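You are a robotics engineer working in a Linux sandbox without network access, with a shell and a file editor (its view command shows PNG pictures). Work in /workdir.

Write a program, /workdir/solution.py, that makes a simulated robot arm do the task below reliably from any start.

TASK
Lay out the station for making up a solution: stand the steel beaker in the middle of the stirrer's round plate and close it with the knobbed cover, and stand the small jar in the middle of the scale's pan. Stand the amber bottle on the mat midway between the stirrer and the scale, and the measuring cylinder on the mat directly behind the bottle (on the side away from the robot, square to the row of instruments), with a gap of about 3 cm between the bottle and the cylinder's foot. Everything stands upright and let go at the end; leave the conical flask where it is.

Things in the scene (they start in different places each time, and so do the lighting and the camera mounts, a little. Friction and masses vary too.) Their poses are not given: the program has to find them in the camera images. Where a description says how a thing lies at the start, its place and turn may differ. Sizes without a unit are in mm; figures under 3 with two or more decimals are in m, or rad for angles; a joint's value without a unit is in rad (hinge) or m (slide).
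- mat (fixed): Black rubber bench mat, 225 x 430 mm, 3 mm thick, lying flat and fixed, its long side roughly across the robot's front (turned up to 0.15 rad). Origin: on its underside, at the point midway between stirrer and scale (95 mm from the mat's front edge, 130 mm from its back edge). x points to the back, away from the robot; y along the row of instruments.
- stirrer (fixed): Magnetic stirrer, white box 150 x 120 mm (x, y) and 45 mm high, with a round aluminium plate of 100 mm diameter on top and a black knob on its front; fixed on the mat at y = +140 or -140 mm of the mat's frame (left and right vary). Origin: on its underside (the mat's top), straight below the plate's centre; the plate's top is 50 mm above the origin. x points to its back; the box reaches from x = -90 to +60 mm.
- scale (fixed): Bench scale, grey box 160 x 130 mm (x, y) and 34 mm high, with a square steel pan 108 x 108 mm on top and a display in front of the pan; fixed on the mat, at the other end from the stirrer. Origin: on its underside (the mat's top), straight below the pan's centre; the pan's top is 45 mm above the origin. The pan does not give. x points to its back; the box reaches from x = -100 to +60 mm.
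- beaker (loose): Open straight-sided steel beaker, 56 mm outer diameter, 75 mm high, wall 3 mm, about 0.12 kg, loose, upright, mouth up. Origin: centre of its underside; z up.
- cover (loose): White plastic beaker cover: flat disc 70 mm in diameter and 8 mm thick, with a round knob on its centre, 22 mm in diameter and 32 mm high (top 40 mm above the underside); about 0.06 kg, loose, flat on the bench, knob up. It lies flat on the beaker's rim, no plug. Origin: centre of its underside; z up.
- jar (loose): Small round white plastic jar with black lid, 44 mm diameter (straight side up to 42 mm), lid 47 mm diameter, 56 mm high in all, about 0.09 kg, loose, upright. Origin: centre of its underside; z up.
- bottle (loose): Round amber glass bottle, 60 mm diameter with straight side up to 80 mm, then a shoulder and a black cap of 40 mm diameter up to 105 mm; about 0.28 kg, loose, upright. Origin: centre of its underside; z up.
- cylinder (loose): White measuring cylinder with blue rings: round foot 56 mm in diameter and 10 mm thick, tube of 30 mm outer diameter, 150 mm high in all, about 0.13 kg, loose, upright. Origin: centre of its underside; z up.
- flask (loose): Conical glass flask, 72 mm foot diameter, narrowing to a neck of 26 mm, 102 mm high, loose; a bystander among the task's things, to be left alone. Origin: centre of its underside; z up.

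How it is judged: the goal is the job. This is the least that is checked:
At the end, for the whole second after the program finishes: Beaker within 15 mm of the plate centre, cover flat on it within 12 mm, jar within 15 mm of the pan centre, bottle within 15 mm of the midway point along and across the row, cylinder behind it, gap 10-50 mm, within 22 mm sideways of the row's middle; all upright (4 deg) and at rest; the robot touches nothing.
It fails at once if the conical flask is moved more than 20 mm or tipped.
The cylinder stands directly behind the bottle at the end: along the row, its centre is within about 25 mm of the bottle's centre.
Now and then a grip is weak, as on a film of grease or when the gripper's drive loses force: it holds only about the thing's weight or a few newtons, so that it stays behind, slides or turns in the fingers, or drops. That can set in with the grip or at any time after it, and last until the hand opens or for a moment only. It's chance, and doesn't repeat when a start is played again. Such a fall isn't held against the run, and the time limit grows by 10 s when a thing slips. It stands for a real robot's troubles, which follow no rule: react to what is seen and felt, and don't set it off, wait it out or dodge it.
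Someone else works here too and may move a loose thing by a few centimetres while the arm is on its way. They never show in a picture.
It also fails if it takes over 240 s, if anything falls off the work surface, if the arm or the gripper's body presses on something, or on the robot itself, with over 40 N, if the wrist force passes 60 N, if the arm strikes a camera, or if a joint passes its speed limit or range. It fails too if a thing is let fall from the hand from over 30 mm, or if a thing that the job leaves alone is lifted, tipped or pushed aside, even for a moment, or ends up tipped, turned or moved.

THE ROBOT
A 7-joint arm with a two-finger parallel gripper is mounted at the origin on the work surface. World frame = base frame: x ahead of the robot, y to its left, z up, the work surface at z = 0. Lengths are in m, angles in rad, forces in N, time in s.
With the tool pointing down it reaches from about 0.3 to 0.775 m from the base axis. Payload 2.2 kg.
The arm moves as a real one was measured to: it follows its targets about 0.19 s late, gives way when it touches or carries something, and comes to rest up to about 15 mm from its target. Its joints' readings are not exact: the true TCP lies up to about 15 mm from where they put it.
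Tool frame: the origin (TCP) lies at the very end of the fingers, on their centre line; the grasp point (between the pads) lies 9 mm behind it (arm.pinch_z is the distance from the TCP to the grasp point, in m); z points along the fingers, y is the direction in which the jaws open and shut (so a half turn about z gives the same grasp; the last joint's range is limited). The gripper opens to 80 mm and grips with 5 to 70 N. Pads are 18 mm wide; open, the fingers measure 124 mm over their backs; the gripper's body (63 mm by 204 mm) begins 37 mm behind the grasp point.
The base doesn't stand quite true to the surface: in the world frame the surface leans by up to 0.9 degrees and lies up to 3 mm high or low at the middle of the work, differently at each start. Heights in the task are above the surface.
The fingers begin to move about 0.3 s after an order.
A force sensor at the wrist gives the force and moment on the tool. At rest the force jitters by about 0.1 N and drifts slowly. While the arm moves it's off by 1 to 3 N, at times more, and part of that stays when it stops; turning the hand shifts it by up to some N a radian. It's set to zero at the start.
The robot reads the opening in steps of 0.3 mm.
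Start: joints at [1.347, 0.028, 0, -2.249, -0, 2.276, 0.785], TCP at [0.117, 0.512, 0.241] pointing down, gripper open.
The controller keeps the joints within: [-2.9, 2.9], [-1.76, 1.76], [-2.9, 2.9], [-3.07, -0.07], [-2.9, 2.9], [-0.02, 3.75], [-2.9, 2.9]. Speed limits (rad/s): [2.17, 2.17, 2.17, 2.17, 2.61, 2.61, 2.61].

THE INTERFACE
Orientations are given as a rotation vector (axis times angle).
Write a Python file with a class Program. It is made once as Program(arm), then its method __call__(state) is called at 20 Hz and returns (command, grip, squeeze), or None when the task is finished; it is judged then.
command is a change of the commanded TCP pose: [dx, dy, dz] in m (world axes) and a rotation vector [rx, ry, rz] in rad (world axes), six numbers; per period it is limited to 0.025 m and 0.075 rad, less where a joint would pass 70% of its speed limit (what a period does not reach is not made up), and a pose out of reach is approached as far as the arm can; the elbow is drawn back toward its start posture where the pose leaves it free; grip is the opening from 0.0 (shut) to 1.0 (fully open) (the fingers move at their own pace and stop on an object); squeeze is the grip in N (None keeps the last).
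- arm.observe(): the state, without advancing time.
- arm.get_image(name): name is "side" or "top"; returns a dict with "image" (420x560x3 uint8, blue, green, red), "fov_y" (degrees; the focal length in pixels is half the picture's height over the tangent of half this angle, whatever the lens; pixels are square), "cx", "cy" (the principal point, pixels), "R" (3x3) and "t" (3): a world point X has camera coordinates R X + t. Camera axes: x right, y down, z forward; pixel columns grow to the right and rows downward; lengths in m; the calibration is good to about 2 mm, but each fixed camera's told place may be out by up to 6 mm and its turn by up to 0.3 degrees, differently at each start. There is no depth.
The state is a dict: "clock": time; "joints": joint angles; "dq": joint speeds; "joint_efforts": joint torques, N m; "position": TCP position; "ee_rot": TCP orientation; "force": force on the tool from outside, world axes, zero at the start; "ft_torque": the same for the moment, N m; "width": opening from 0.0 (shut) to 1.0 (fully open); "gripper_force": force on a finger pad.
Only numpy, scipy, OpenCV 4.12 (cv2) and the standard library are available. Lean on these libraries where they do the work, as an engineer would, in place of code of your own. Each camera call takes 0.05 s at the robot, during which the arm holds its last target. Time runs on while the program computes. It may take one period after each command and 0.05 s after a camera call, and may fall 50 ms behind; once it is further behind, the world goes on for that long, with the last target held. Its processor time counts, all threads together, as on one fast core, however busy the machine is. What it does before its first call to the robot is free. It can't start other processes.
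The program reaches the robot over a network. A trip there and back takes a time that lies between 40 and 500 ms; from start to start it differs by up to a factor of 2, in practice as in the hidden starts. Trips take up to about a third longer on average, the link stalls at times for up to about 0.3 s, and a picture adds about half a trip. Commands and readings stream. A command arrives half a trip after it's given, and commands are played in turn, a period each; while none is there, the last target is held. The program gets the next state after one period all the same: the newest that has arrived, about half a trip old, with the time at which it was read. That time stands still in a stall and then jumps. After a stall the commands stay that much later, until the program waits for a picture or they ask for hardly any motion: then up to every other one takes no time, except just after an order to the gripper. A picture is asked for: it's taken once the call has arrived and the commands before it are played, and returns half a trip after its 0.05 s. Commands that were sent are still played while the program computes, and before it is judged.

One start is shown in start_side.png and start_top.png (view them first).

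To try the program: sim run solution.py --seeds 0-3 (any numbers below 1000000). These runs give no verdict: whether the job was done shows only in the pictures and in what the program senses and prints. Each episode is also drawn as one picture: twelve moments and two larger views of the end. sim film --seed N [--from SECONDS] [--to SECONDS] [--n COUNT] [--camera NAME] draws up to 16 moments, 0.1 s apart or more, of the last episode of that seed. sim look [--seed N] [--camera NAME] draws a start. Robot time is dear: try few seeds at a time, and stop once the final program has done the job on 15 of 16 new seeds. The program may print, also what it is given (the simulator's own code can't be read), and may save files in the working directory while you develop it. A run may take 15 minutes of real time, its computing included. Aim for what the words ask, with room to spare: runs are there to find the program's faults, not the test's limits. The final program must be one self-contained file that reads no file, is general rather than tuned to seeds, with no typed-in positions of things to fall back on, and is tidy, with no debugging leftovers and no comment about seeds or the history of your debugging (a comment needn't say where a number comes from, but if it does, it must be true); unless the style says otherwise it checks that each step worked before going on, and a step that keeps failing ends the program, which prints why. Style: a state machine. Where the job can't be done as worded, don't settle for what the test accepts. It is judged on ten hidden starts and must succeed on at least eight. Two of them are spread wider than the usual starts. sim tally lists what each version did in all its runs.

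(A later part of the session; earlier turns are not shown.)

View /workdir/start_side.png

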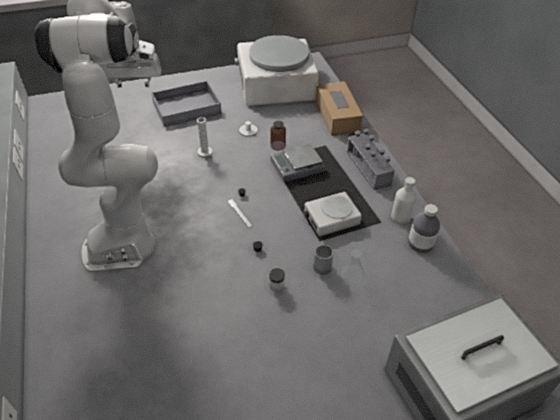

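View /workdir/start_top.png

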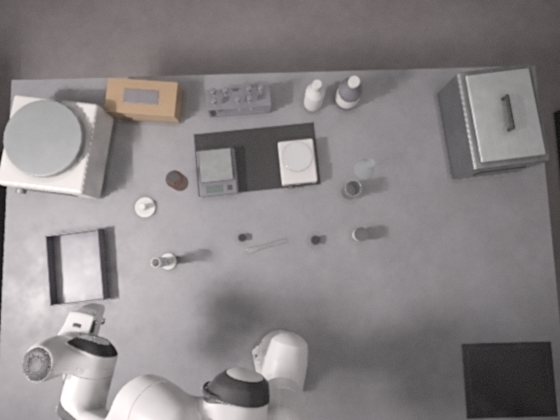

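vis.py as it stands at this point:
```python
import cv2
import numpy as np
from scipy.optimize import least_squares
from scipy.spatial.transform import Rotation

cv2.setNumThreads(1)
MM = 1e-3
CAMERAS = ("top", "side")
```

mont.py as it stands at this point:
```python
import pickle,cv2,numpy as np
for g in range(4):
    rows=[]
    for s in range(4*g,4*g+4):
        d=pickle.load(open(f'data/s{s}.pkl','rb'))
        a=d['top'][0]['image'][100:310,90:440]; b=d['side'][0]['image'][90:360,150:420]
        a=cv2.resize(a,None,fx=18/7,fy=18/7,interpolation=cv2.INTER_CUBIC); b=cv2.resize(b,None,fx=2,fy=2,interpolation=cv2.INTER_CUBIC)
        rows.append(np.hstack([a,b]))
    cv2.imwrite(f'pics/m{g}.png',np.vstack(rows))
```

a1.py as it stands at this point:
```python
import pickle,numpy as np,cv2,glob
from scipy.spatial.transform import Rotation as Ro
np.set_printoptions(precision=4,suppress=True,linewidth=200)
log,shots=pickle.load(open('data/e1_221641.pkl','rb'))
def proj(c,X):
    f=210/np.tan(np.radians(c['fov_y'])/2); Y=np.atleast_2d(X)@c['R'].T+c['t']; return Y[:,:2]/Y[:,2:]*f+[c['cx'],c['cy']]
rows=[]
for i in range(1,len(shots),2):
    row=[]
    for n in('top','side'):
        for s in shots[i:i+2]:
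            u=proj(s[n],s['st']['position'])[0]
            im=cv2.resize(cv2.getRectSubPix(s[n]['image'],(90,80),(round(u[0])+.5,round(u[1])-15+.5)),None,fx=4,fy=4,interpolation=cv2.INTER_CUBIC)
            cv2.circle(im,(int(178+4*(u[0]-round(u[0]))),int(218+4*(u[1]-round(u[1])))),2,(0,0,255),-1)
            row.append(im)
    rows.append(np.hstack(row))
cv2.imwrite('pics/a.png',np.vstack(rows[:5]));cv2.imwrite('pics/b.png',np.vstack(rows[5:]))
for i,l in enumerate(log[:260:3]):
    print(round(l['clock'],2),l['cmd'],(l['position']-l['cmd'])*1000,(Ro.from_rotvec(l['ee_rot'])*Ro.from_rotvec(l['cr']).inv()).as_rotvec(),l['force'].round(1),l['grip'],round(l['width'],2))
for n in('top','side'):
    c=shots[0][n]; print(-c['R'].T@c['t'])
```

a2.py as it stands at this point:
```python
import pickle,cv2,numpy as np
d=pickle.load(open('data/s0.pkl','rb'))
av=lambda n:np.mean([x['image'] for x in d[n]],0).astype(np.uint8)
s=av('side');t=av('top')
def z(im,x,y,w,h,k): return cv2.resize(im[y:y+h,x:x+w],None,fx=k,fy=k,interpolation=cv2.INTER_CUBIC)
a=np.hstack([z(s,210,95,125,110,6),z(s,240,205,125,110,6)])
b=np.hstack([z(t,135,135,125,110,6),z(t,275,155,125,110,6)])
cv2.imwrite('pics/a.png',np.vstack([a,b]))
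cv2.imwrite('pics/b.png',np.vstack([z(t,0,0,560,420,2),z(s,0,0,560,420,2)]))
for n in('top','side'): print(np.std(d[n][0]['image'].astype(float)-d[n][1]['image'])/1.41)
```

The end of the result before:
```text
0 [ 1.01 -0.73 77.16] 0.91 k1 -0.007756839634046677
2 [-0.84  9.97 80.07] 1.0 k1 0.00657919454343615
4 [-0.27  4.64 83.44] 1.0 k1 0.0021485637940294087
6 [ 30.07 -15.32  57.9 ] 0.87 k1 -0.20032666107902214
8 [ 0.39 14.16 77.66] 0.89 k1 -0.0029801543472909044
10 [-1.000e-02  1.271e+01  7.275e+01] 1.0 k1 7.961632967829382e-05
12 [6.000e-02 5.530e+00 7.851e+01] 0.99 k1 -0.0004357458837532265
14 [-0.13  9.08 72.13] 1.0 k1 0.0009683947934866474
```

```bash
cd /workdir; cat > vis.py <<'E'
from dataclasses import dataclass

import cv2
import numpy as np
from scipy.optimize import least_squares
from scipy.spatial.transform import Rotation

cv2.setNumThreads(1)
MM = 1e-3
UP = np.array([0.0, 0.0, 1.0])
CAMERAS = ("top", "side")


# ----------------------------------------------------------------------------
# Shapes. An outline is a row of (point, tangent, polarity) samples. Polarity is
# +1 where the inside is the brighter, -1 where it is the darker, 0 if either.
# ----------------------------------------------------------------------------

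@dataclass
class Outline:
    points: np.ndarray
    tangents: np.ndarray    # the inside lies to the left, seen from the camera
    polarity: np.ndarray

    @staticmethod
    def join(parts):
        return Outline(*(np.concatenate([getattr(p, f) for p in parts])
                         for f in ("points", "tangents", "polarity")))

    def select(self, keep):
        return Outline(self.points[keep], self.tangents[keep], self.polarity[keep])

    def moved(self, shift, yaw=0.0):
        turn = Rotation.from_euler("z", yaw)
        return Outline(turn.apply(self.points) + shift, turn.apply(self.tangents), self.polarity)

    def seen_from(self, eye, solids):
        """The samples that none of the solids (point -> bool functions) hides."""
        ray = eye - self.points
        ray /= np.linalg.norm(ray, axis=1, keepdims=True)
        along = self.points[:, None] + ray[:, None] * np.arange(2, 230, 4)[:, None] * MM
        return self.select(~np.any([solid(along).any(axis=1) for solid in solids], axis=0))


def ring(radius, z, polarity, centre=(0.0, 0.0), step=7 * MM):
    angle = np.linspace(0, 2 * np.pi, max(10, int(2 * np.pi * radius / step)), endpoint=False)
    c, s, zero = np.cos(angle), np.sin(angle), np.zeros(len(angle))
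    return Outline(np.c_[centre[0] + radius * c, centre[1] + radius * s, zero + z],
                   np.c_[-s, c, zero], zero + polarity)


def line(a, b, polarity, step=8 * MM):
    a, b = np.asarray(a, float), np.asarray(b, float)
    length = np.linalg.norm(b - a)
    count = max(1, int(length / step))
    share = (np.arange(count)[:, None] + 0.5) / count
    return Outline(a + share * (b - a), np.tile((b - a) / length, (count, 1)), np.full(count, polarity))


@dataclass(frozen=True, eq=False)
class Thing:
    """An upright solid of revolution; sizes in mm."""
    name: str
    profile: tuple      # (height, radius) from bottom to top
    rings: tuple        # (height, radius, polarity from above, polarity from the side)
    flank: int          # polarity of the silhouette's sides

    @property
    def height(self):
        return self.profile[-1][0] * MM

    @property
    def radius(self):
        return max(r for _, r in self.profile) * MM

    def radius_at(self, z):
        heights, radii = np.array(self.profile).T * MM
        return np.interp(z, heights, radii, left=0, right=0)

    def solid(self, base):
        def contains(points):
            d = points - base
            return np.hypot(d[..., 0], d[..., 1]) < self.radius_at(d[..., 2]) - 0.5 * MM
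        return contains

    def outline(self, camera, base):
        parts = [ring(r * MM, z * MM, above if camera.name == "top" else aside)
                 for z, r, above, aside in self.rings]
        view = camera.eye - base
        for (z0, r0), (z1, r1) in zip(self.profile, self.profile[1:]):
            if z1 - z0 < 8:
                continue
            grazing = (r0 * MM + (r1 - r0) / (z1 - z0) * (view[2] - z0 * MM)) / np.hypot(*view[:2])
            if abs(grazing) >= 1:
                continue
            for side in (1, -1):
                angle = np.arctan2(view[1], view[0]) + side * np.arccos(grazing)
                out = np.array([np.cos(angle), np.sin(angle), 0.0])
                ends = [(r0 * out + z0 * UP) * MM, (r1 * out + z1 * UP) * MM]
                parts.append(line(*ends[::side], self.flank, 8 * MM if camera.name == "side" else 25 * MM))
        return Outline.join(parts).moved(base).seen_from(camera.eye, [self.solid(base)])


BEAKER = Thing("beaker", ((0, 28), (75, 28)), ((0, 28, 0, 0), (75, 24.5, -1, -1), (75, 28.5, 0, 0)), 0)
COVER = Thing("cover", ((0, 35), (8, 35), (8.1, 11), (40, 11)), ((7, 35, 1, 1), (40, 11, 0, 0)), 0)
JAR = Thing("jar", ((0, 22), (42, 22), (42.1, 23.5), (56, 23.5)),
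            ((0, 22, 0, 0), (42, 23.5, -1, -1), (56, 23.5, -1, 0)), 0)
BOTTLE = Thing("bottle", ((0, 30), (80, 30), (88, 20), (105, 20)),
               ((0, 30, -1, -1), (80, 30, -1, -1), (105, 20, 0, 0)), -1)
CYLINDER = Thing("cylinder", ((0, 28), (10, 28), (10.1, 15), (150, 15)),
                 ((9, 28, 1, 1), (150, 16, 1, 0), (150, 10.5, -1, -1)), 0)
FLASK = Thing("flask", ((0, 36), (10, 36), (75, 13), (102, 13)), ((3, 36, 0, 0), (102, 13, 1, 0)), 0)


@dataclass
class Station:
    """The mat with its two instruments; `side` is the sign of the stirrer's y on the mat."""
    x: float
    y: float
    yaw: float
    side: int

    MAT, PAN, PLATE = 3 * MM, 48 * MM, 53 * MM

    def at(self, x, y, z):
        return Rotation.from_euler("z", self.yaw).apply([x, y, z]) + [self.x, self.y, 0.0]

    def boxes(self):
        """(x0, x1, y0, y1, top, polarity of the top) of mat, stirrer, scale and pan, in the mat's frame."""
        y = 140 * self.side
        return [(-95 * MM, 130 * MM, -215 * MM, 215 * MM, self.MAT, -1),
                (-90 * MM, 60 * MM, (y - 60) * MM, (y + 60) * MM, 48 * MM, 1),
                (-100 * MM, 60 * MM, (-y - 65) * MM, (-y + 65) * MM, 37 * MM, 0),
                (-54 * MM, 54 * MM, (-y - 54) * MM, (-y + 54) * MM, self.PAN, 0)]

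    def height_at(self, xy, margin=0.0):
        """Height of what lies under the given points: bench, mat or instrument."""
        dx, dy = xy[..., 0] - self.x, xy[..., 1] - self.y
        x, y = np.cos(self.yaw) * dx + np.sin(self.yaw) * dy, np.cos(self.yaw) * dy - np.sin(self.yaw) * dx
        height = self.PLATE * (np.hypot(x, y - 140 * MM * self.side) < 50 * MM + margin)
        for x0, x1, y0, y1, top, _ in self.boxes():
            inside = (x > x0 - margin) & (x < x1 + margin) & (y > y0 - margin) & (y < y1 + margin)
            height = np.maximum(height, top * inside)
        return height

    def solid(self, points):
        return points[..., 2] < self.height_at(points) - 0.5 * MM

    def outline(self, camera, step=12 * MM):
        parts = [ring(50 * MM, self.PLATE, 0, (0.0, 140 * MM * self.side), step)]
        for x0, x1, y0, y1, top, polarity in self.boxes():
            corners = [(x0, y0, top), (x1, y0, top), (x1, y1, top), (x0, y1, top)]
            parts += [line(corners[i - 1], corners[i], polarity, step) for i in range(4)]
        return Outline.join(parts).moved([self.x, self.y, 0.0], self.yaw).seen_from(camera.eye, [self.solid])


# ----------------------------------------------------------------------------
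# Cameras and pictures
# ----------------------------------------------------------------------------

@dataclass
class Camera:
    name: str
    focal: float
    centre: np.ndarray
    rotation: np.ndarray
    eye: np.ndarray

    @staticmethod
    def as_told(name, shot):
        focal = shot["image"].shape[0] / 2 / np.tan(np.radians(shot["fov_y"]) / 2)
        rotation = np.array(shot["R"])
        return Camera(name, focal, np.array([shot["cx"], shot["cy"]]), rotation, -rotation.T @ shot["t"])

    def project(self, points):
        local = (points - self.eye) @ self.rotation.T
        return local[..., :2] / local[..., 2:] * self.focal + self.centre

    def on_level(self, pixel, z):
        ray = np.append((pixel - self.centre) / self.focal, 1.0) @ self.rotation
        return self.eye + ray * (z - self.eye[2]) / ray[2]

    def inward(self, outline):
        """Unit normals of the outline in the picture, pointing to its inside."""
        d = self.project(outline.points + MM * outline.tangents) - self.project(outline.points)
        return np.c_[d[:, 1], -d[:, 0]] / np.linalg.norm(d, axis=1, keepdims=True)


def sample(image, pixels):
    return cv2.remap(image, np.ascontiguousarray(pixels, np.float32), None, cv2.INTER_LINEAR)


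class Picture:
    """The mean of some frames of one camera, with its edge maps."""

    def __init__(self, frames):
        self.colour = np.mean(frames, axis=0, dtype=np.float32)
        self.grey = self.colour.mean(axis=2)
        self.gradient = self.gradient_at(0.6)
        self.edges = self.edge_map(0.8, 3.0)
        blue, green, red = cv2.split(cv2.GaussianBlur(self.colour, (0, 0), 1.0))
        self.amber = np.clip(((red - green) / (red + green + blue + 30) - 0.02) / 0.04, 0, 1)

    def gradient_at(self, blur):
        smooth = cv2.GaussianBlur(self.grey, (0, 0), blur)
        return np.dstack([cv2.Scharr(smooth, cv2.CV_32F, *order) for order in ((1, 0), (0, 1))]) / 32

    def edge_map(self, blur, floor):
        """Gradients scaled to the strongest nearby, so that faint and strong edges count alike."""
        gradient = self.gradient_at(blur)
        peak = cv2.dilate(np.linalg.norm(gradient, axis=2), np.ones((3, 3), np.uint8))
        return gradient / np.hypot(peak, floor)[..., None]


def match(edges, camera, outline, shifts):
    """How well the edge map bears the outline out, about 0 to 1, for each shift of the outline."""
    local = ((outline.points - camera.eye) @ camera.rotation.T).astype(np.float32)
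    moves = (shifts @ camera.rotation.T).astype(np.float32)
    scale = np.float32(camera.focal) / (local[:, 2] + moves[:, 2:])
    u, v = ((local[:, i] + moves[:, i:i + 1]) * scale + np.float32(camera.centre[i]) for i in (0, 1))
    g = cv2.remap(edges, u, v, cv2.INTER_LINEAR)
    nx, ny = camera.inward(outline).astype(np.float32).T
    across, along = g[..., 0] * nx + g[..., 1] * ny, g[..., 0] * ny - g[..., 1] * nx
    agree = np.where(outline.polarity == 0, np.abs(across), across * outline.polarity.astype(np.float32))
    return (np.maximum(agree, 0) ** 2 - along ** 2).mean(axis=1)


def trace(picture, camera, outline, reach):
    """Finds the edges within `reach` pixels of the outline: (points, their pixels, normals)."""
    normals = camera.inward(outline)
    offsets = np.arange(-reach, reach + 0.01, 0.1)
    pixels = camera.project(outline.points)[:, None] + normals[:, None] * offsets[:, None]
    gradient = cv2.remap(picture.gradient, pixels.astype(np.float32), None, cv2.INTER_CUBIC)
    across = np.einsum("ijk,ik->ij", gradient, normals)
    strength = np.where(outline.polarity[:, None] == 0, np.abs(across), across * outline.polarity[:, None])
    rows, best = np.arange(len(normals)), strength.argmax(axis=1)
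    peak = strength[rows, best]
    good = ((best > 0) & (best < len(offsets) - 1) & (peak > 2.0)
            & (peak > 0.85 * np.linalg.norm(gradient[rows, best], axis=1)))
    return outline.points[good], pixels[rows, best][good], normals[good]


def image_shift(picture, camera, outline):
    """The sub-pixel shift that lays the outline on the picture's edges."""
    shift = np.zeros(2)
    for reach in (2.0, 1.3):
        moved = Camera(camera.name, camera.focal, camera.centre + shift, camera.rotation, camera.eye)
        points, pixels, normals = trace(picture, moved, outline, reach)
        gaps = np.sum((pixels - moved.project(points)) * normals, axis=1)
        shift = shift + least_squares(lambda s: np.r_[normals @ s - gaps, 0.3 * s], np.zeros(2),
                                      loss="soft_l1", f_scale=0.3).x
    return shift


def grid(centre, half, step):
    x, y = (c + np.arange(-h, h + step / 2, step) for c, h in zip(centre, np.broadcast_to(half, 2)))
    return np.stack(np.meshgrid(x, y, [0.0], indexing="ij"), axis=-1).reshape(-1, 3)


def find_station(picture, camera, centre=(0.56, 0.0), half=(0.18, 0.24), yaws=np.arange(-0.3, 0.31, 0.03)):
    """Searches the reach of the arm for the station, coarsely and then finely."""
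    def best(edges, centre, half, step, yaws, sides):
        shifts, found = grid((0, 0), half, step), []
        for side in sides:
            for yaw in yaws:
                scores = match(edges, camera, Station(*centre, yaw, side).outline(camera, 2.5 * step + 8 * MM), shifts)
                found.append((scores.max(), Station(*(centre + shifts[scores.argmax(), :2]), yaw, side)))
        return max(found, key=lambda f: f[0])

    _, rough = best(picture.edge_map(2.0, 2.0), np.array(centre), half, 10 * MM, yaws, (1, -1))
    return best(picture.edges, np.array([rough.x, rough.y]), 16 * MM, 2 * MM,
                rough.yaw + np.arange(-0.04, 0.041, 0.01), (1, -1))
E
cat > t1.py <<'E'
from vis import *
import pickle,time
def load(s):
    d=pickle.load(open(f'data/s{s}.pkl','rb'))
    return {n:Camera.as_told(n,d[n][0]) for n in CAMERAS},{n:Picture([x['image'] for x in d[n]]) for n in CAMERAS}
if __name__=='__main__':
  for s in range(16):
    C,P=load(s); t=time.time()
    sc,st=find_station(P['top'],C['top'])
    sh=grid((0,0),.024,.002); m=match(P['side'].edges,C['side'],st.outline(C['side']),sh)
    print(s,round(sc,2),np.round([st.x,st.y,st.yaw,st.side],3),m.max().round(2),sh[m.argmax()].round(3),round(time.time()-t,2))
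E
export OMP_NUM_THREADS=1 OPENBLAS_NUM_THREADS=1; python3 t1.py
```

```text
0 0.61 [ 0.614  0.    -0.15  -1.   ] 0.6 [-0.01  0.    0.  ] 0.44
1 0.68 [ 0.624 -0.006  0.13  -1.   ] 0.58 [ 0.002 -0.02   0.   ] 0.44
2 0.66 [ 0.608  0.044 -0.13  -1.   ] 0.62 [0.    0.008 0.   ] 0.45
3 0.63 [ 0.596 -0.102  0.02  -1.   ] 0.65 [ 0.    -0.006  0.   ] 0.37
4 0.62 [ 0.646 -0.006 -0.13  -1.   ] 0.62 [0.    0.002 0.   ] 0.44
5 0.63 [ 0.576  0.082 -0.07   1.   ] 0.59 [0.    0.004 0.   ] 0.36
6 0.64 [ 0.558  0.014 -0.03   1.   ] 0.63 [0.008 0.008 0.   ] 0.36
7 0.65 [ 0.62   0.072 -0.09  -1.   ] 0.56 [-0.004  0.006  0.   ] 0.38
8 0.64 [0.596 0.02  0.09  1.   ] 0.65 [-0.004 -0.012  0.   ] 0.38
9 0.66 [ 0.652 -0.022  0.09   1.   ] 0.62 [-0.016  0.002  0.   ] 0.53
10 0.6 [ 0.584 -0.064 -0.11  -1.   ] 0.59 [-0.002  0.012  0.   ] 0.51
11 0.67 [ 0.584 -0.046 -0.14   1.   ] 0.66 [0.008 0.004 0.   ] 0.49
12 0.69 [ 0.634  0.046 -0.1   -1.   ] 0.66 [-0.01   0.002  0.   ] 0.53
13 0.66 [ 0.58   0.038 -0.08  -1.   ] 0.63 [-0.012 -0.004  0.   ] 0.45
14 0.68 [ 0.62 -0.02  0.12  1.  ] 0.67 [-0.002 -0.008  0.   ] 0.42
15 0.66 [ 0.626  0.03  -0.13   1.   ] 0.65 [-0.004 -0.01   0.   ] 0.48
```

```bash
cd /workdir; cat >> vis.py <<'E'


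def likeness(thing, picture, camera, base, shifts, solids):
    """How much the picture looks like the thing standing at each of base + shifts."""
    whole = thing.outline(camera, base)
    edges = picture.faint_edges if thing is FLASK else picture.edges
    score = match(edges, camera, whole, shifts)
    axis = base + np.outer([0.1, 0.3, 0.5], UP) * thing.height
    amber = sample(picture.amber, camera.project(axis + shifts[:, None])).mean(axis=1)
    return score + (0.3 * (amber - 0.5) if thing is BOTTLE else -0.3 * amber)


def candidates(thing, pictures, cameras, station, count=6):
    """The likeliest places of a thing within the arm's reach, as (score, position), best first."""
    tile, step = 100 * MM, 5 * MM
    shifts, places, scores = grid((0, 0), tile / 2, step), [], []
    for base in grid((0.5, 0.0), (0.25, 0.55), tile):
        here = base + shifts
        keep = (np.hypot(*here[:, :2].T) < 0.8) & (station.height_at(here, 0.7 * thing.radius) <= Station.MAT)
        if keep.any():
            places.append(here[keep])
            scores.append(np.mean([likeness(thing, pictures[n], cameras[n], base, shifts[keep], [])
                                   for n in CAMERAS], axis=0))
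    places, scores, found = np.concatenate(places), np.concatenate(scores), []
    for _ in range(count):
        base, fine = places[scores.argmax()], grid((0, 0), 6 * MM, 1.5 * MM)
        each = np.array([likeness(thing, pictures[n], cameras[n], base, fine, []) for n in CAMERAS])
        found.append((each.max(axis=1).mean(), base + fine[each.sum(axis=0).argmax()], each.max(axis=1)))
        scores[np.linalg.norm(places - base, axis=1) < 30 * MM] = -1
    return sorted(found, key=lambda f: -f[0])


# ----------------------------------------------------------------------------
# Calibration
# ----------------------------------------------------------------------------

LINKS = ((0, 0.333, 0), (0, 0, -1), (0, 0.316, 1), (0.0825, 0, 1), (-0.0825, 0.384, -1), (0, 0, 1), (0.088, 0, 1))
TCP_OFFSET = 0.107 + 0.1034 + 0.0088


def forward(joints):
    """Pose of the TCP (4 x 4) from the arm's modified Denavit-Hartenberg table."""
    pose = np.eye(4)
    for (a, d, twist), q in zip(LINKS, joints - np.pi / 4 * np.eye(7)[6]):
        c, s, ct = np.cos(q), np.sin(q), 1 - abs(twist)
        pose = pose @ [[c, -s, 0, a], [s * ct, c * ct, -twist, -d * twist], [s * twist, c * twist, ct, d * ct], [0, 0, 0, 1]]
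    pose[:3, 3] += TCP_OFFSET * pose[:3, 2]
    return pose
E
sed -i 's/^        self.edges = self.edge_map(0.8, 3.0)/&\n        self.faint_edges = self.edge_map(0.9, 0.8)/' vis.py
cat > t2.py <<'E'
from t1 import *
np.set_printoptions(precision=3,suppress=True,linewidth=200)
log,shots=pickle.load(open('data/e1_221641.pkl','rb'))
for l in log[::200]:
    T=forward(l['joints']); print((T[:3,3]-l['position'])*1e3,(Rotation.from_matrix(T[:3,:3])*Rotation.from_rotvec(l['ee_rot']).inv()).as_rotvec())
ALL=(BEAKER,COVER,JAR,BOTTLE,CYLINDER,FLASK)
ims=[]
for s in range(16):
    C,P=load(s); t=time.time()
    sc,st=find_station(P['top'],C['top'])
    sh=grid((0,0),.03,.002); m=match(P['side'].edges,C['side'],st.outline(C['side']),sh)
    C['side'].eye-=sh[m.argmax()]
    K=4
    im={n:cv2.resize(P[n].colour.astype(np.uint8),None,fx=K,fy=K,interpolation=cv2.INTER_CUBIC) for n in C}
    R={}
    for th in ALL:
        R[th]=candidates(th,P,C,st)
    print(s,round(time.time()-t,2))
    for th in ALL:
        c=R[th]
        print('  ',th.name.ljust(9),' | '.join('%.2f %s %s'%(x[0],x[2].round(2),x[1][:2]) for x in c[:3]))
        for n in C:
            o=th.outline(C[n],c[0][1])
            for u,p in zip(C[n].project(o.points),o.polarity): cv2.circle(im[n],tuple(np.round((u+.5)*K-.5).astype(int)),1,{0:(0,255,0),1:(0,0,255),-1:(255,255,0)}[int(p)],-1)
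    ims.append(np.hstack([im['top'][110*K:300*K,100*K:430*K],cv2.resize(im['side'][90*K:360*K,150*K:420*K],(190*K,190*K),interpolation=cv2.INTER_AREA)]))
    if s==0: cv2.imwrite('pics/a.png',np.vstack([im['top'][130*K:280*K,120*K:400*K],im['side'][100*K:320*K,130*K:410*K]]))
E
export OMP_NUM_THREADS=1 OPENBLAS_NUM_THREADS=1; python3 t2.py
```

View /workdir/pics/a.png

```text
[ 0. -0. -0.] [-0. -0.  0.]
[ 0. -0. -0.] [ 0. -0.  0.]
[ 0. -0. -0.] [ 0. -0.  0.]
[-0. -0.  0.] [-0. -0.  0.]
[ 0. -0.  0.] [-0.  0.  0.]
0 3.08
   beaker    0.36 [0.38 0.33] [0.551 0.296] | 0.30 [0.33 0.27] [ 0.49  -0.355] | 0.24 [0.35 0.13] [0.43  0.383]
   cover     0.66 [0.69 0.64] [ 0.598 -0.287] | 0.16 [0.18 0.14] [0.793 0.098] | 0.15 [0.15 0.14] [0.791 0.076]
   jar       0.54 [0.56 0.51] [0.428 0.397] | 0.38 [0.59 0.16] [0.556 0.306] | 0.26 [0.39 0.13] [0.431 0.336]
   bottle    0.54 [0.46 0.61] [ 0.49  -0.354] | 0.19 [0.25 0.12] [ 0.483 -0.331] | 0.08 [ 0.17 -0.  ] [0.551 0.291]
   cylinder  0.31 [0.37 0.26] [0.615 0.388] | 0.12 [0.16 0.08] [ 0.35  -0.267] | 0.11 [0.1  0.11] [0.52 0.6 ]
   flask     0.38 [0.49 0.27] [ 0.599 -0.287] | 0.35 [0.39 0.32] [ 0.353 -0.28 ] | 0.20 [0.32 0.08] [ 0.373 -0.132]
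1 2.77
   beaker    0.38 [0.36 0.39] [ 0.524 -0.283] | 0.20 [0.28 0.11] [0.413 0.24 ] | 0.18 [0.31 0.06] [ 0.355 -0.239]
   cover     0.61 [0.6  0.61] [0.422 0.243] | 0.16 [0.12 0.2 ] [ 0.355 -0.225] | 0.16 [0.13 0.18] [ 0.505 -0.084]
   jar       0.47 [0.54 0.39] [0.543 0.291] | 0.34 [0.54 0.14] [ 0.528 -0.289] | 0.27 [0.47 0.08] [ 0.356 -0.124]
   bottle    0.66 [0.63 0.69] [ 0.572 -0.364] | 0.16 [0.09 0.24] [ 0.559 -0.389] | 0.16 [0.21 0.11] [ 0.565 -0.341]
   cylinder  0.45 [0.49 0.41] [ 0.356 -0.237] | 0.16 [0.2  0.12] [0.423 0.232] | 0.11 [0.17 0.05] [ 0.78  -0.024]
   flask     0.40 [0.55 0.25] [0.422 0.245] | 0.33 [0.25 0.4 ] [0.597 0.405] | 0.31 [0.29 0.32] [ 0.351 -0.247]
2 3.29
   beaker    0.37 [0.31 0.43] [ 0.427 -0.287] | 0.33 [0.48 0.17] [0.456 0.175] | 0.24 [0.19 0.29] [ 0.412 -0.339]
   cover     0.70 [0.73 0.68] [ 0.498 -0.468] | 0.19 [0.21 0.17] [ 0.556 -0.312] | 0.13 [0.12 0.15] [0.485 0.115]
   jar       0.48 [0.54 0.41] [0.606 0.405] | 0.36 [0.51 0.21] [ 0.431 -0.285] | 0.30 [0.4  0.21] [0.593 0.341]
   bottle    0.49 [0.43 0.56] [0.455 0.173] | 0.16 [-0.02  0.33] [0.461 0.201] | 0.10 [0.15 0.06] [ 0.428 -0.28 ]
   cylinder  0.46 [0.48 0.44] [ 0.548 -0.31 ] | 0.12 [0.08 0.17] [0.51  0.576] | 0.12 [0.12 0.12] [ 0.367 -0.336]
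   flask     0.38 [0.41 0.34] [ 0.5   -0.467] | 0.34 [0.35 0.33] [0.508 0.325] | 0.28 [0.31 0.26] [ 0.556 -0.304]
3 3.22
   beaker    0.40 [0.37 0.43] [ 0.341 -0.282] | 0.34 [0.32 0.35] [0.661 0.283] | 0.22 [0.24 0.19] [ 0.375 -0.36 ]
   cover     0.64 [0.65 0.63] [ 0.572 -0.407] | 0.16 [0.18 0.14] [ 0.694 -0.349] | 0.13 [0.05 0.2 ] [0.615 0.431]
   jar       0.47 [0.51 0.42] [ 0.381 -0.362] | 0.36 [0.55 0.17] [ 0.341 -0.285] | 0.28 [0.47 0.09] [ 0.516 -0.052]
   bottle    0.61 [0.62 0.61] [0.66  0.281] | 0.15 [-0.08  0.38] [0.668 0.304] | 0.14 [0.23 0.05] [ 0.342 -0.275]
   cylinder  0.40 [0.39 0.41] [0.526 0.316] | 0.13 [0.07 0.18] [0.496 0.319] | 0.11 [0.12 0.1 ] [ 0.291 -0.311]
   flask     0.38 [0.52 0.24] [0.32  0.265] | 0.31 [0.41 0.21] [ 0.575 -0.412] | 0.23 [0.26 0.21] [ 0.335 -0.273]
4 2.79
   beaker    0.42 [0.39 0.44] [ 0.447 -0.282] | 0.24 [0.22 0.27] [ 0.435 -0.335] | 0.22 [0.28 0.15] [ 0.435 -0.374]
   cover     0.58 [0.58 0.58] [0.451 0.4  ] | 0.18 [0.2  0.15] [ 0.623 -0.362] | 0.16 [0.18 0.13] [ 0.799 -0.082]
   jar       0.56 [0.54 0.57] [0.603 0.27 ] | 0.34 [0.54 0.14] [ 0.45  -0.285] | 0.25 [0.24 0.26] [0.393 0.575]
   bottle    0.47 [0.46 0.48] [ 0.56  -0.267] | 0.14 [0.09 0.18] [ 0.55  -0.289] | 0.12 [0.17 0.08] [ 0.558 -0.241]
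   cylinder  0.45 [0.44 0.45] [ 0.616 -0.362] | 0.13 [0.07 0.2 ] [ 0.505 -0.287] | 0.13 [0.13 0.14] [ 0.388 -0.33 ]
   flask     0.44 [0.51 0.37] [0.504 0.295] | 0.34 [0.36 0.33] [ 0.62  -0.362] | 0.30 [0.35 0.25] [0.445 0.386]
5 2.8
   beaker    0.37 [0.31 0.42] [ 0.346 -0.26 ] | 0.31 [0.33 0.29] [0.534 0.435] | 0.22 [0.27 0.17] [0.524 0.403]
   cover     0.65 [0.68 0.63] [ 0.573 -0.265] | 0.14 [0.16 0.13] [0.4   0.327] | 0.14 [0.13 0.15] [0.744 0.138]
   jar       0.45 [0.55 0.35] [ 0.301 -0.35 ] | 0.39 [0.59 0.19] [ 0.348 -0.259] | 0.27 [0.38 0.16] [0.453 0.366]
   bottle    0.55 [0.61 0.49] [0.534 0.431] | 0.13 [-0.12  0.39] [0.541 0.466] | 0.11 [0.05 0.17] [0.525 0.406]
   cylinder  0.36 [0.37 0.35] [0.408 0.398] | 0.11 [0.06 0.16] [ 0.412 -0.116] | 0.10 [0.05 0.16] [0.455 0.12 ]
   flask     0.39 [0.5  0.27] [ 0.573 -0.264] | 0.24 [0.23 0.25] [ 0.294 -0.345] | 0.24 [0.27 0.21] [0.486 0.588]
6 2.54
   beaker    0.40 [0.39 0.42] [0.522 0.295] | 0.21 [0.33 0.1 ] [ 0.372 -0.342] | 0.19 [0.08 0.3 ] [ 0.602 -0.339]
   cover     0.65 [0.67 0.64] [ 0.49  -0.424] | 0.18 [0.18 0.18] [0.336 0.297] | 0.12 [0.19 0.06] [0.383 0.116]
   jar       0.52 [0.61 0.42] [ 0.373 -0.35 ] | 0.42 [0.61 0.23] [0.525 0.305] | 0.24 [0.4  0.08] [ 0.373 -0.14 ]
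   bottle    0.57 [0.56 0.58] [ 0.633 -0.285] | 0.17 [0.01 0.33] [ 0.622 -0.309] | 0.13 [0.22 0.04] [ 0.621 -0.266]
   cylinder  0.42 [0.34 0.51] [0.331 0.29 ] | 0.13 [0.21 0.05] [ 0.368 -0.129] | 0.12 [0.12 0.11] [ 0.483 -0.427]
   flask     0.36 [0.42 0.29] [ 0.493 -0.425] | 0.33 [0.35 0.31] [0.448 0.355] | 0.29 [0.29 0.28] [ 0.372 -0.349]
7 3.38
   beaker    0.39 [0.41 0.38] [0.333 0.38 ] | 0.31 [0.38 0.24] [0.331 0.327] | 0.31 [0.35 0.26] [ 0.483 -0.269]
   cover     0.59 [0.56 0.62] [0.478 0.335] | 0.18 [0.22 0.14] [ 0.343 -0.295] | 0.16 [0.18 0.13] [0.786 0.12 ]
   jar       0.54 [0.56 0.52] [ 0.391 -0.384] | 0.38 [0.52 0.23] [0.333 0.393] | 0.36 [0.42 0.3 ] [0.328 0.3  ]
   bottle    0.53 [0.49 0.58] [ 0.483 -0.265] | 0.15 [0.19 0.1 ] [ 0.473 -0.241] | 0.13 [0.07 0.2 ] [0.328 0.349]
   cylinder  0.48 [0.44 0.52] [ 0.335 -0.295] | 0.11 [0.07 0.14] [0.281 0.333] | 0.10 [0.09 0.11] [0.508 0.594]
   flask     0.41 [0.45 0.36] [0.405 0.458] | 0.35 [0.39 0.3 ] [ 0.338 -0.285] | 0.28 [0.34 0.21] [0.478 0.32 ]
8 3.53
   beaker    0.39 [0.41 0.37] [0.388 0.328] | 0.38 [0.32 0.43] [ 0.463 -0.357] | 0.24 [0.31 0.18] [ 0.583 -0.275]
   cover     0.59 [0.61 0.57] [0.527 0.305] | 0.17 [0.18 0.17] [ 0.715 -0.222] | 0.16 [0.17 0.16] [0.586 0.391]
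   jar       0.43 [0.53 0.34] [ 0.59  -0.272] | 0.33 [0.49 0.17] [ 0.465 -0.37 ] | 0.28 [0.45 0.1 ] [0.41  0.208]
   bottle    0.54 [0.49 0.59] [0.388 0.326] | 0.13 [0.07 0.19] [0.383 0.301] | 0.11 [-0.1   0.32] [0.391 0.349]
   cylinder  0.33 [0.33 0.34] [0.581 0.386] | 0.12 [0.1  0.14] [0.515 0.591] | 0.11 [0.05 0.16] [ 0.348 -0.23 ]
   flask     0.40 [0.35 0.46] [ 0.34 -0.27] | 0.36 [0.44 0.29] [0.528 0.306] | 0.25 [0.37 0.13] [ 0.37  -0.139]
9 2.89
   beaker    0.39 [0.36 0.43] [ 0.455 -0.327] | 0.26 [0.19 0.32] [ 0.42  -0.417] | 0.25 [0.09 0.42] [ 0.436 -0.375]
   cover     0.57 [0.55 0.59] [0.447 0.298] | 0.16 [0.16 0.16] [ 0.747 -0.267] | 0.14 [0.17 0.12] [0.471 0.22 ]
   jar       0.42 [0.49 0.35] [0.575 0.416] | 0.36 [0.54 0.18] [ 0.456 -0.335] | 0.28 [0.5  0.07] [0.55 0.37]
   bottle    0.63 [0.63 0.63] [ 0.636 -0.334] | 0.14 [0.21 0.06] [ 0.627 -0.311] | 0.12 [0.1  0.14] [ 0.624 -0.359]
   cylinder  0.43 [0.43 0.43] [0.54  0.245] | 0.14 [0.16 0.13] [0.458 0.585] | 0.14 [0.16 0.12] [0.39  0.108]
   flask     0.42 [0.5  0.34] [ 0.531 -0.412] | 0.36 [0.46 0.26] [0.448 0.3  ] | 0.25 [0.26 0.24] [0.516 0.55 ]
10 2.62
   beaker    0.41 [0.42 0.4 ] [0.535 0.318] | 0.39 [0.36 0.42] [ 0.386 -0.442] | 0.26 [0.31 0.21] [0.473 0.385]
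   cover     0.58 [0.57 0.58] [0.345 0.38 ] | 0.18 [0.18 0.18] [ 0.572 -0.357] | 0.14 [0.11 0.17] [ 0.66 -0.33]
   jar       0.51 [0.52 0.49] [0.471 0.4  ] | 0.36 [0.54 0.18] [0.471 0.341] | 0.26 [0.18 0.34] [ 0.39 -0.43]
   bottle    0.52 [0.51 0.53] [0.535 0.316] | 0.10 [0.05 0.14] [0.528 0.291] | 0.09 [0.01 0.17] [ 0.383 -0.457]
   cylinder  0.45 [0.47 0.42] [ 0.564 -0.364] | 0.12 [0.11 0.13] [0.511 0.586] | 0.12 [0.05 0.18] [ 0.35  -0.234]
   flask     0.39 [0.38 0.41] [ 0.34  -0.274] | 0.29 [0.31 0.26] [ 0.566 -0.371] | 0.26 [0.31 0.22] [ 0.386 -0.447]
11 1.79
   beaker    0.39 [0.36 0.41] [0.448 0.166] | 0.36 [0.34 0.37] [0.47  0.245] | 0.30 [0.3 0.3] [0.51  0.406]
   cover     0.66 [0.67 0.64] [ 0.615 -0.332] | 0.13 [0.09 0.17] [0.405 0.233] | 0.12 [0.14 0.11] [0.766 0.084]
   jar       0.53 [0.57 0.49] [ 0.518 -0.44 ] | 0.42 [0.51 0.33] [0.444 0.157] | 0.41 [0.54 0.27] [0.475 0.255]
   bottle    0.63 [0.68 0.57] [0.51  0.405] | 0.16 [0.15 0.18] [0.445 0.166] | 0.12 [0.21 0.03] [0.467 0.242]
   cylinder  0.38 [0.32 0.45] [0.551 0.28 ] | 0.18 [0.11 0.25] [0.528 0.312] | 0.18 [0.09 0.27] [0.523 0.288]
   flask     0.37 [0.32 0.42] [ 0.396 -0.292] | 0.35 [0.43 0.27] [ 0.616 -0.332] | 0.27 [0.29 0.25] [0.457 0.173]
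12 1.8
   beaker    0.37 [0.31 0.44] [0.458 0.211] | 0.24 [0.34 0.13] [0.615 0.323] | 0.21 [0.3  0.13] [ 0.43  -0.212]
   cover     0.65 [0.65 0.64] [ 0.435 -0.217] | 0.18 [0.19 0.17] [0.554 0.448] | 0.16 [0.16 0.15] [ 0.778 -0.138]
   jar       0.49 [0.57 0.42] [0.625 0.33 ] | 0.43 [0.6  0.25] [0.465 0.221] | 0.26 [0.41 0.11] [ 0.365 -0.132]
   bottle    0.69 [0.65 0.73] [ 0.516 -0.454] | 0.19 [0.26 0.11] [ 0.506 -0.431] | 0.11 [0.16 0.05] [0.456 0.211]
   cylinder  0.35 [0.39 0.31] [0.554 0.438] | 0.16 [0.21 0.1 ] [ 0.433 -0.209] | 0.16 [0.1  0.21] [0.483 0.154]
   flask     0.48 [0.56 0.39] [ 0.435 -0.219] | 0.42 [0.38 0.45] [ 0.586 -0.347] | 0.26 [0.27 0.24] [ 0.396 -0.599]
13 1.86
   beaker    0.39 [0.35 0.44] [ 0.466 -0.395] | 0.31 [0.34 0.29] [0.514 0.475] | 0.27 [0.15 0.38] [ 0.447 -0.442]
   cover     0.64 [0.68 0.61] [ 0.588 -0.36 ] | 0.15 [0.13 0.17] [ 0.426 -0.129] | 0.14 [0.15 0.13] [ 0.638 -0.217]
   jar       0.47 [0.53 0.41] [ 0.538 -0.439] | 0.33 [0.5  0.17] [ 0.468 -0.404] | 0.27 [0.43 0.12] [ 0.378 -0.137]
   bottle    0.55 [0.57 0.53] [0.514 0.475] | 0.12 [-0.09  0.32] [0.52  0.499] | 0.10 [0.17 0.03] [ 0.468 -0.39 ]
   cylinder  0.41 [0.38 0.45] [0.603 0.327] | 0.14 [0.13 0.16] [0.461 0.606] | 0.14 [-0.01  0.29] [0.595 0.303]
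   flask     0.39 [0.35 0.42] [0.343 0.26 ] | 0.38 [0.48 0.28] [ 0.589 -0.363] | 0.22 [0.33 0.12] [ 0.376 -0.132]
14 2.42
   beaker    0.37 [0.33 0.41] [0.495 0.295] | 0.23 [0.31 0.15] [ 0.45  -0.372] | 0.23 [0.23 0.22] [ 0.425 -0.427]
   cover     0.60 [0.6 0.6] [0.388 0.476] | 0.15 [0.16 0.15] [ 0.791 -0.095] | 0.15 [0.15 0.15] [0.765 0.148]
   jar       0.55 [0.59 0.51] [ 0.455 -0.374] | 0.44 [0.59 0.29] [0.498 0.308] | 0.28 [0.24 0.32] [ 0.428 -0.434]
   bottle    0.65 [0.61 0.7 ] [ 0.346 -0.38 ] | 0.23 [0.23 0.22] [ 0.353 -0.356] | 0.15 [0.2 0.1] [0.493 0.293]
   cylinder  0.49 [0.43 0.55] [ 0.554 -0.422] | 0.14 [0.1  0.18] [0.43 0.56] | 0.14 [0.02 0.25] [ 0.539 -0.444]
   flask     0.46 [0.45 0.48] [0.333 0.241] | 0.35 [0.4  0.31] [ 0.555 -0.419] | 0.29 [0.36 0.21] [0.39  0.481]
15 1.85
   beaker    0.39 [0.37 0.41] [ 0.457 -0.252] | 0.35 [0.36 0.35] [0.653 0.306] | 0.25 [0.33 0.16] [0.546 0.34 ]
   cover     0.64 [0.62 0.66] [0.303 0.367] | 0.15 [0.16 0.15] [ 0.764 -0.163] | 0.14 [0.16 0.13] [ 0.567 -0.342]
   jar       0.45 [0.48 0.42] [0.554 0.35 ] | 0.33 [0.51 0.15] [ 0.461 -0.259] | 0.26 [0.42 0.1 ] [ 0.36  -0.132]
   bottle    0.53 [0.53 0.52] [0.653 0.305] | 0.11 [-0.14  0.36] [0.663 0.332] | 0.06 [ 0.11 -0.  ] [ 0.456 -0.25 ]
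   cylinder  0.43 [0.37 0.49] [ 0.558 -0.347] | 0.12 [0.12 0.11] [0.528 0.238] | 0.11 [0.07 0.16] [ 0.555 -0.41 ]
   flask     0.40 [0.38 0.42] [ 0.621 -0.417] | 0.31 [0.41 0.22] [0.301 0.366] | 0.27 [0.3  0.24] [ 0.564 -0.335]
```

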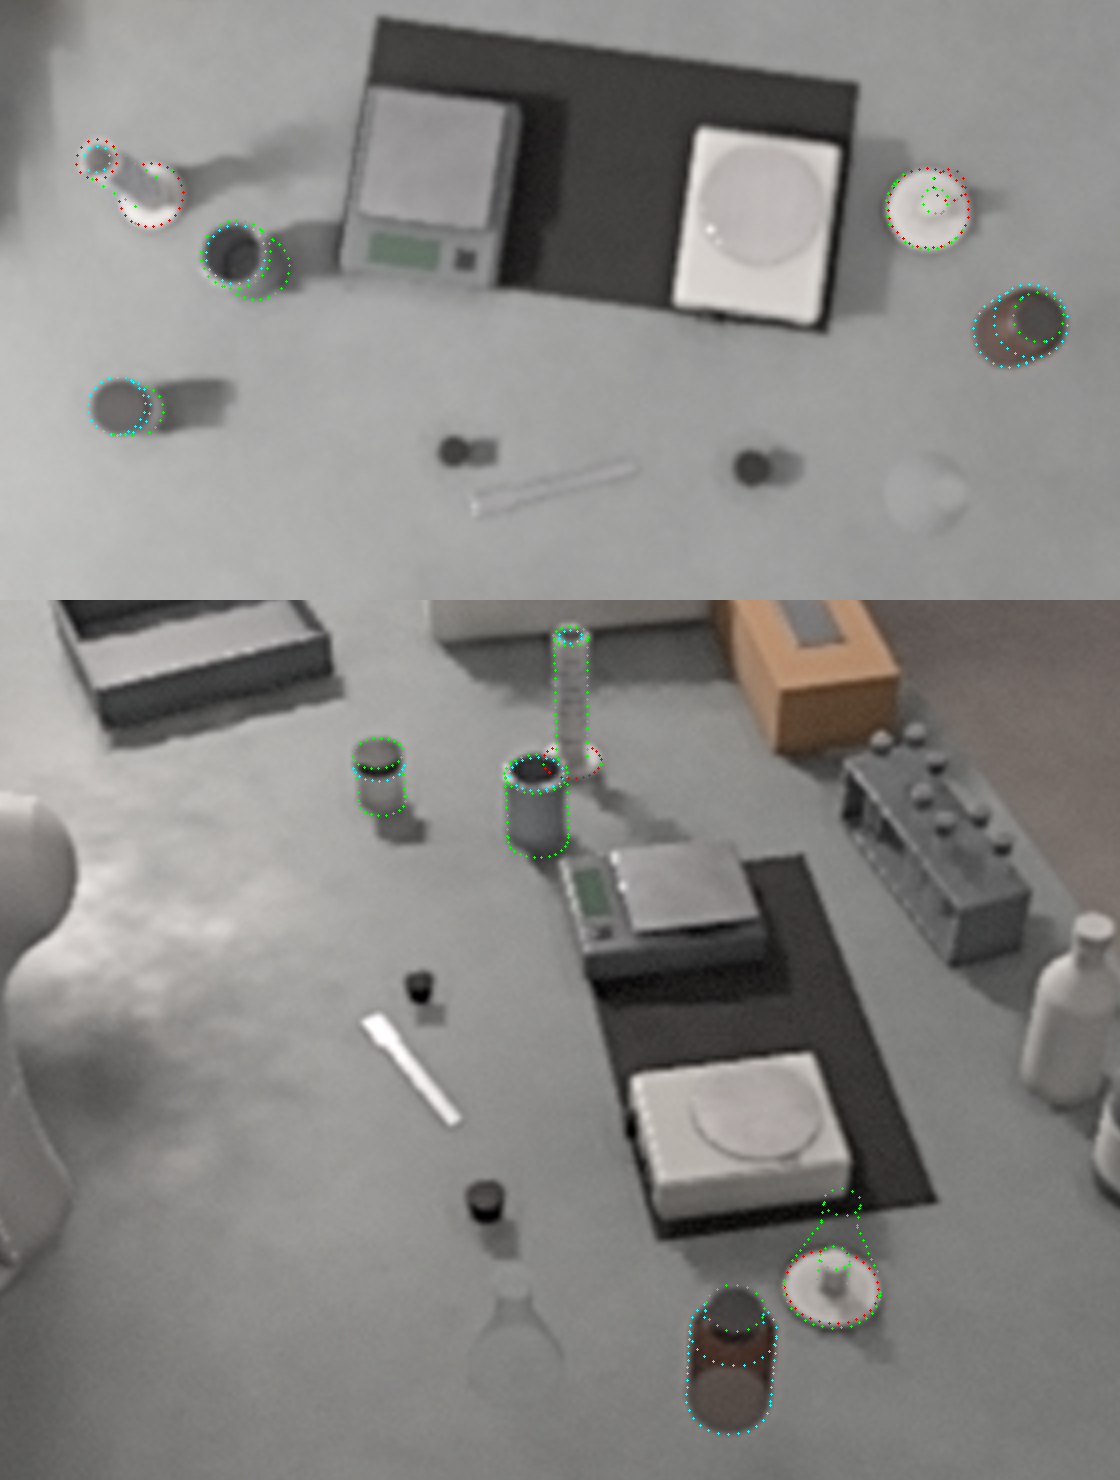

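```bash
cd /workdir; cat > t3.py <<'E'
from t1 import *
import itertools,dataclasses
np.set_printoptions(precision=2,suppress=True,linewidth=200)
ALL=(BEAKER,COVER,JAR,BOTTLE,CYLINDER,FLASK)
D=[]
for s in range(16):
    C,P=load(s)
    sc,st=find_station(P['top'],C['top'])
    sh=grid((0,0),.03,.002); m=match(P['side'].edges,C['side'],st.outline(C['side']),sh)
    C['side'].eye-=sh[m.argmax()]
    pos={}
    for th in (BOTTLE,COVER,CYLINDER,JAR,BEAKER,FLASK):
        c=[x for x in candidates(th,P,C,st,8) if all(np.linalg.norm(x[1]-p)>.06 for p in pos.values())]
        pos[th.name]=c[0][1]
        if th is FLASK: print(s,[(round(x[0],2),x[1][:2]) for x in c[:3]])
    D.append((C,P,pos))
pickle.dump(D,open('data/D.pkl','wb'))
# mean appearance, rectified on the vertical plane through the axis (side) and levels (top)
rows=[];r2=[]
for th in ALL:
    acc=[];acc2=[]
    for C,P,pos in D:
        b=pos[th.name]
        for n,a in(('side',acc),('top',acc2)):
            c=C[n]; sh=image_shift(P[n],c,th.outline(c,b)) if th is not FLASK else 0
            v=c.eye-b; v[2]=0; v/=np.linalg.norm(v); h=np.cross(UP,v)
            X,Z=np.meshgrid(np.arange(-50,50,.4)*MM,np.arange(170,-50,-.4)*MM)
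            if n=='side': pts=b+X[...,None]*h+Z[...,None]*UP
            else: pts=(b+X[...,None]*h-(Z[...,None]-.02)*v+UP*(th.height if th is not COVER else .008))[250:]
            im=cv2.remap(P[n].colour,(c.project(pts)+sh).astype(np.float32),None,cv2.INTER_CUBIC)
            a.append(im/np.median(im)*128)
    m=np.mean(acc,0); m2=np.mean(acc2,0)
    if th is FLASK: m=(m-128)*6+128; m2=(m2-128)*6+128
    for z,r in th.profile:
        for sg in(1,-1): cv2.circle(m,(int(125+sg*r*2.5),int((170-z)*2.5)),2,(0,0,255),-1)
    rows.append(np.vstack([m,m2]))
cv2.imwrite('pics/a.png',np.hstack(rows).clip(0,255))
E
export OMP_NUM_THREADS=1 OPENBLAS_NUM_THREADS=1; python3 t3.py
```

View /workdir/pics/a.png

```text
0 [(np.float32(0.35), array([ 0.35, -0.28])), (np.float32(0.2), array([ 0.37, -0.13])), (np.float32(0.19), array([0.41, 0.11]))]
1 [(np.float32(0.33), array([0.6 , 0.41])), (np.float32(0.27), array([ 0.45, -0.44])), (np.float32(0.18), array([ 0.73, -0.33]))]
2 [(np.float32(0.34), array([0.51, 0.32])), (np.float32(0.24), array([0.44, 0.04])), (np.float32(0.23), array([ 0.48, -0.35]))]
3 [(np.float32(0.38), array([0.32, 0.26])), (np.float32(0.19), array([0.59, 0.17])), (np.float32(0.19), array([0.45, 0.15]))]
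4 [(np.float32(0.44), array([0.5 , 0.29])), (np.float32(0.21), array([0.77, 0.16])), (np.float32(0.19), array([ 0.57, -0.43]))]
5 [(np.float32(0.24), array([0.49, 0.59])), (np.float32(0.24), array([0.32, 0.25])), (np.float32(0.22), array([ 0.37, -0.13]))]
6 [(np.float32(0.33), array([0.45, 0.35])), (np.float32(0.27), array([ 0.37, -0.13])), (np.float32(0.21), array([0.73, 0.17]))]
7 [(np.float32(0.41), array([0.41, 0.46])), (np.float32(0.26), array([ 0.5 , -0.42])), (np.float32(0.21), array([ 0.45, -0.44]))]
8 [(np.float32(0.4), array([ 0.34, -0.27])), (np.float32(0.25), array([ 0.37, -0.14])), (np.float32(0.25), array([0.4, 0.2]))]
9 [(np.float32(0.42), array([ 0.53, -0.41])), (np.float32(0.25), array([0.52, 0.55])), (np.float32(0.25), array([ 0.6 , -0.49]))]
10 [(np.float32(0.39), array([ 0.34, -0.27])), (np.float32(0.24), array([ 0.37, -0.13])), (np.float32(0.24), array([0.55, 0.22]))]
11 [(np.float32(0.37), array([ 0.4 , -0.29])), (np.float32(0.21), array([ 0.75, -0.05])), (np.float32(0.2), array([0.72, 0.18]))]
12 [(np.float32(0.42), array([ 0.59, -0.35])), (np.float32(0.26), array([ 0.4, -0.6])), (np.float32(0.25), array([0.72, 0.06]))]
13 [(np.float32(0.39), array([0.34, 0.26])), (np.float32(0.23), array([0.49, 0.59])), (np.float32(0.22), array([ 0.38, -0.13]))]
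14 [(np.float32(0.46), array([0.33, 0.24])), (np.float32(0.28), array([0.47, 0.24])), (np.float32(0.24), array([ 0.29, -0.51]))]
15 [(np.float32(0.4), array([ 0.62, -0.42])), (np.float32(0.26), array([ 0.48, -0.49])), (np.float32(0.21), array([ 0.42, -0.32]))]
[ WARN:0@60.803] global loadsave.cpp:1063 imwrite_ Unsupported depth image for selected encoder is fallbacked to CV_8U.
```

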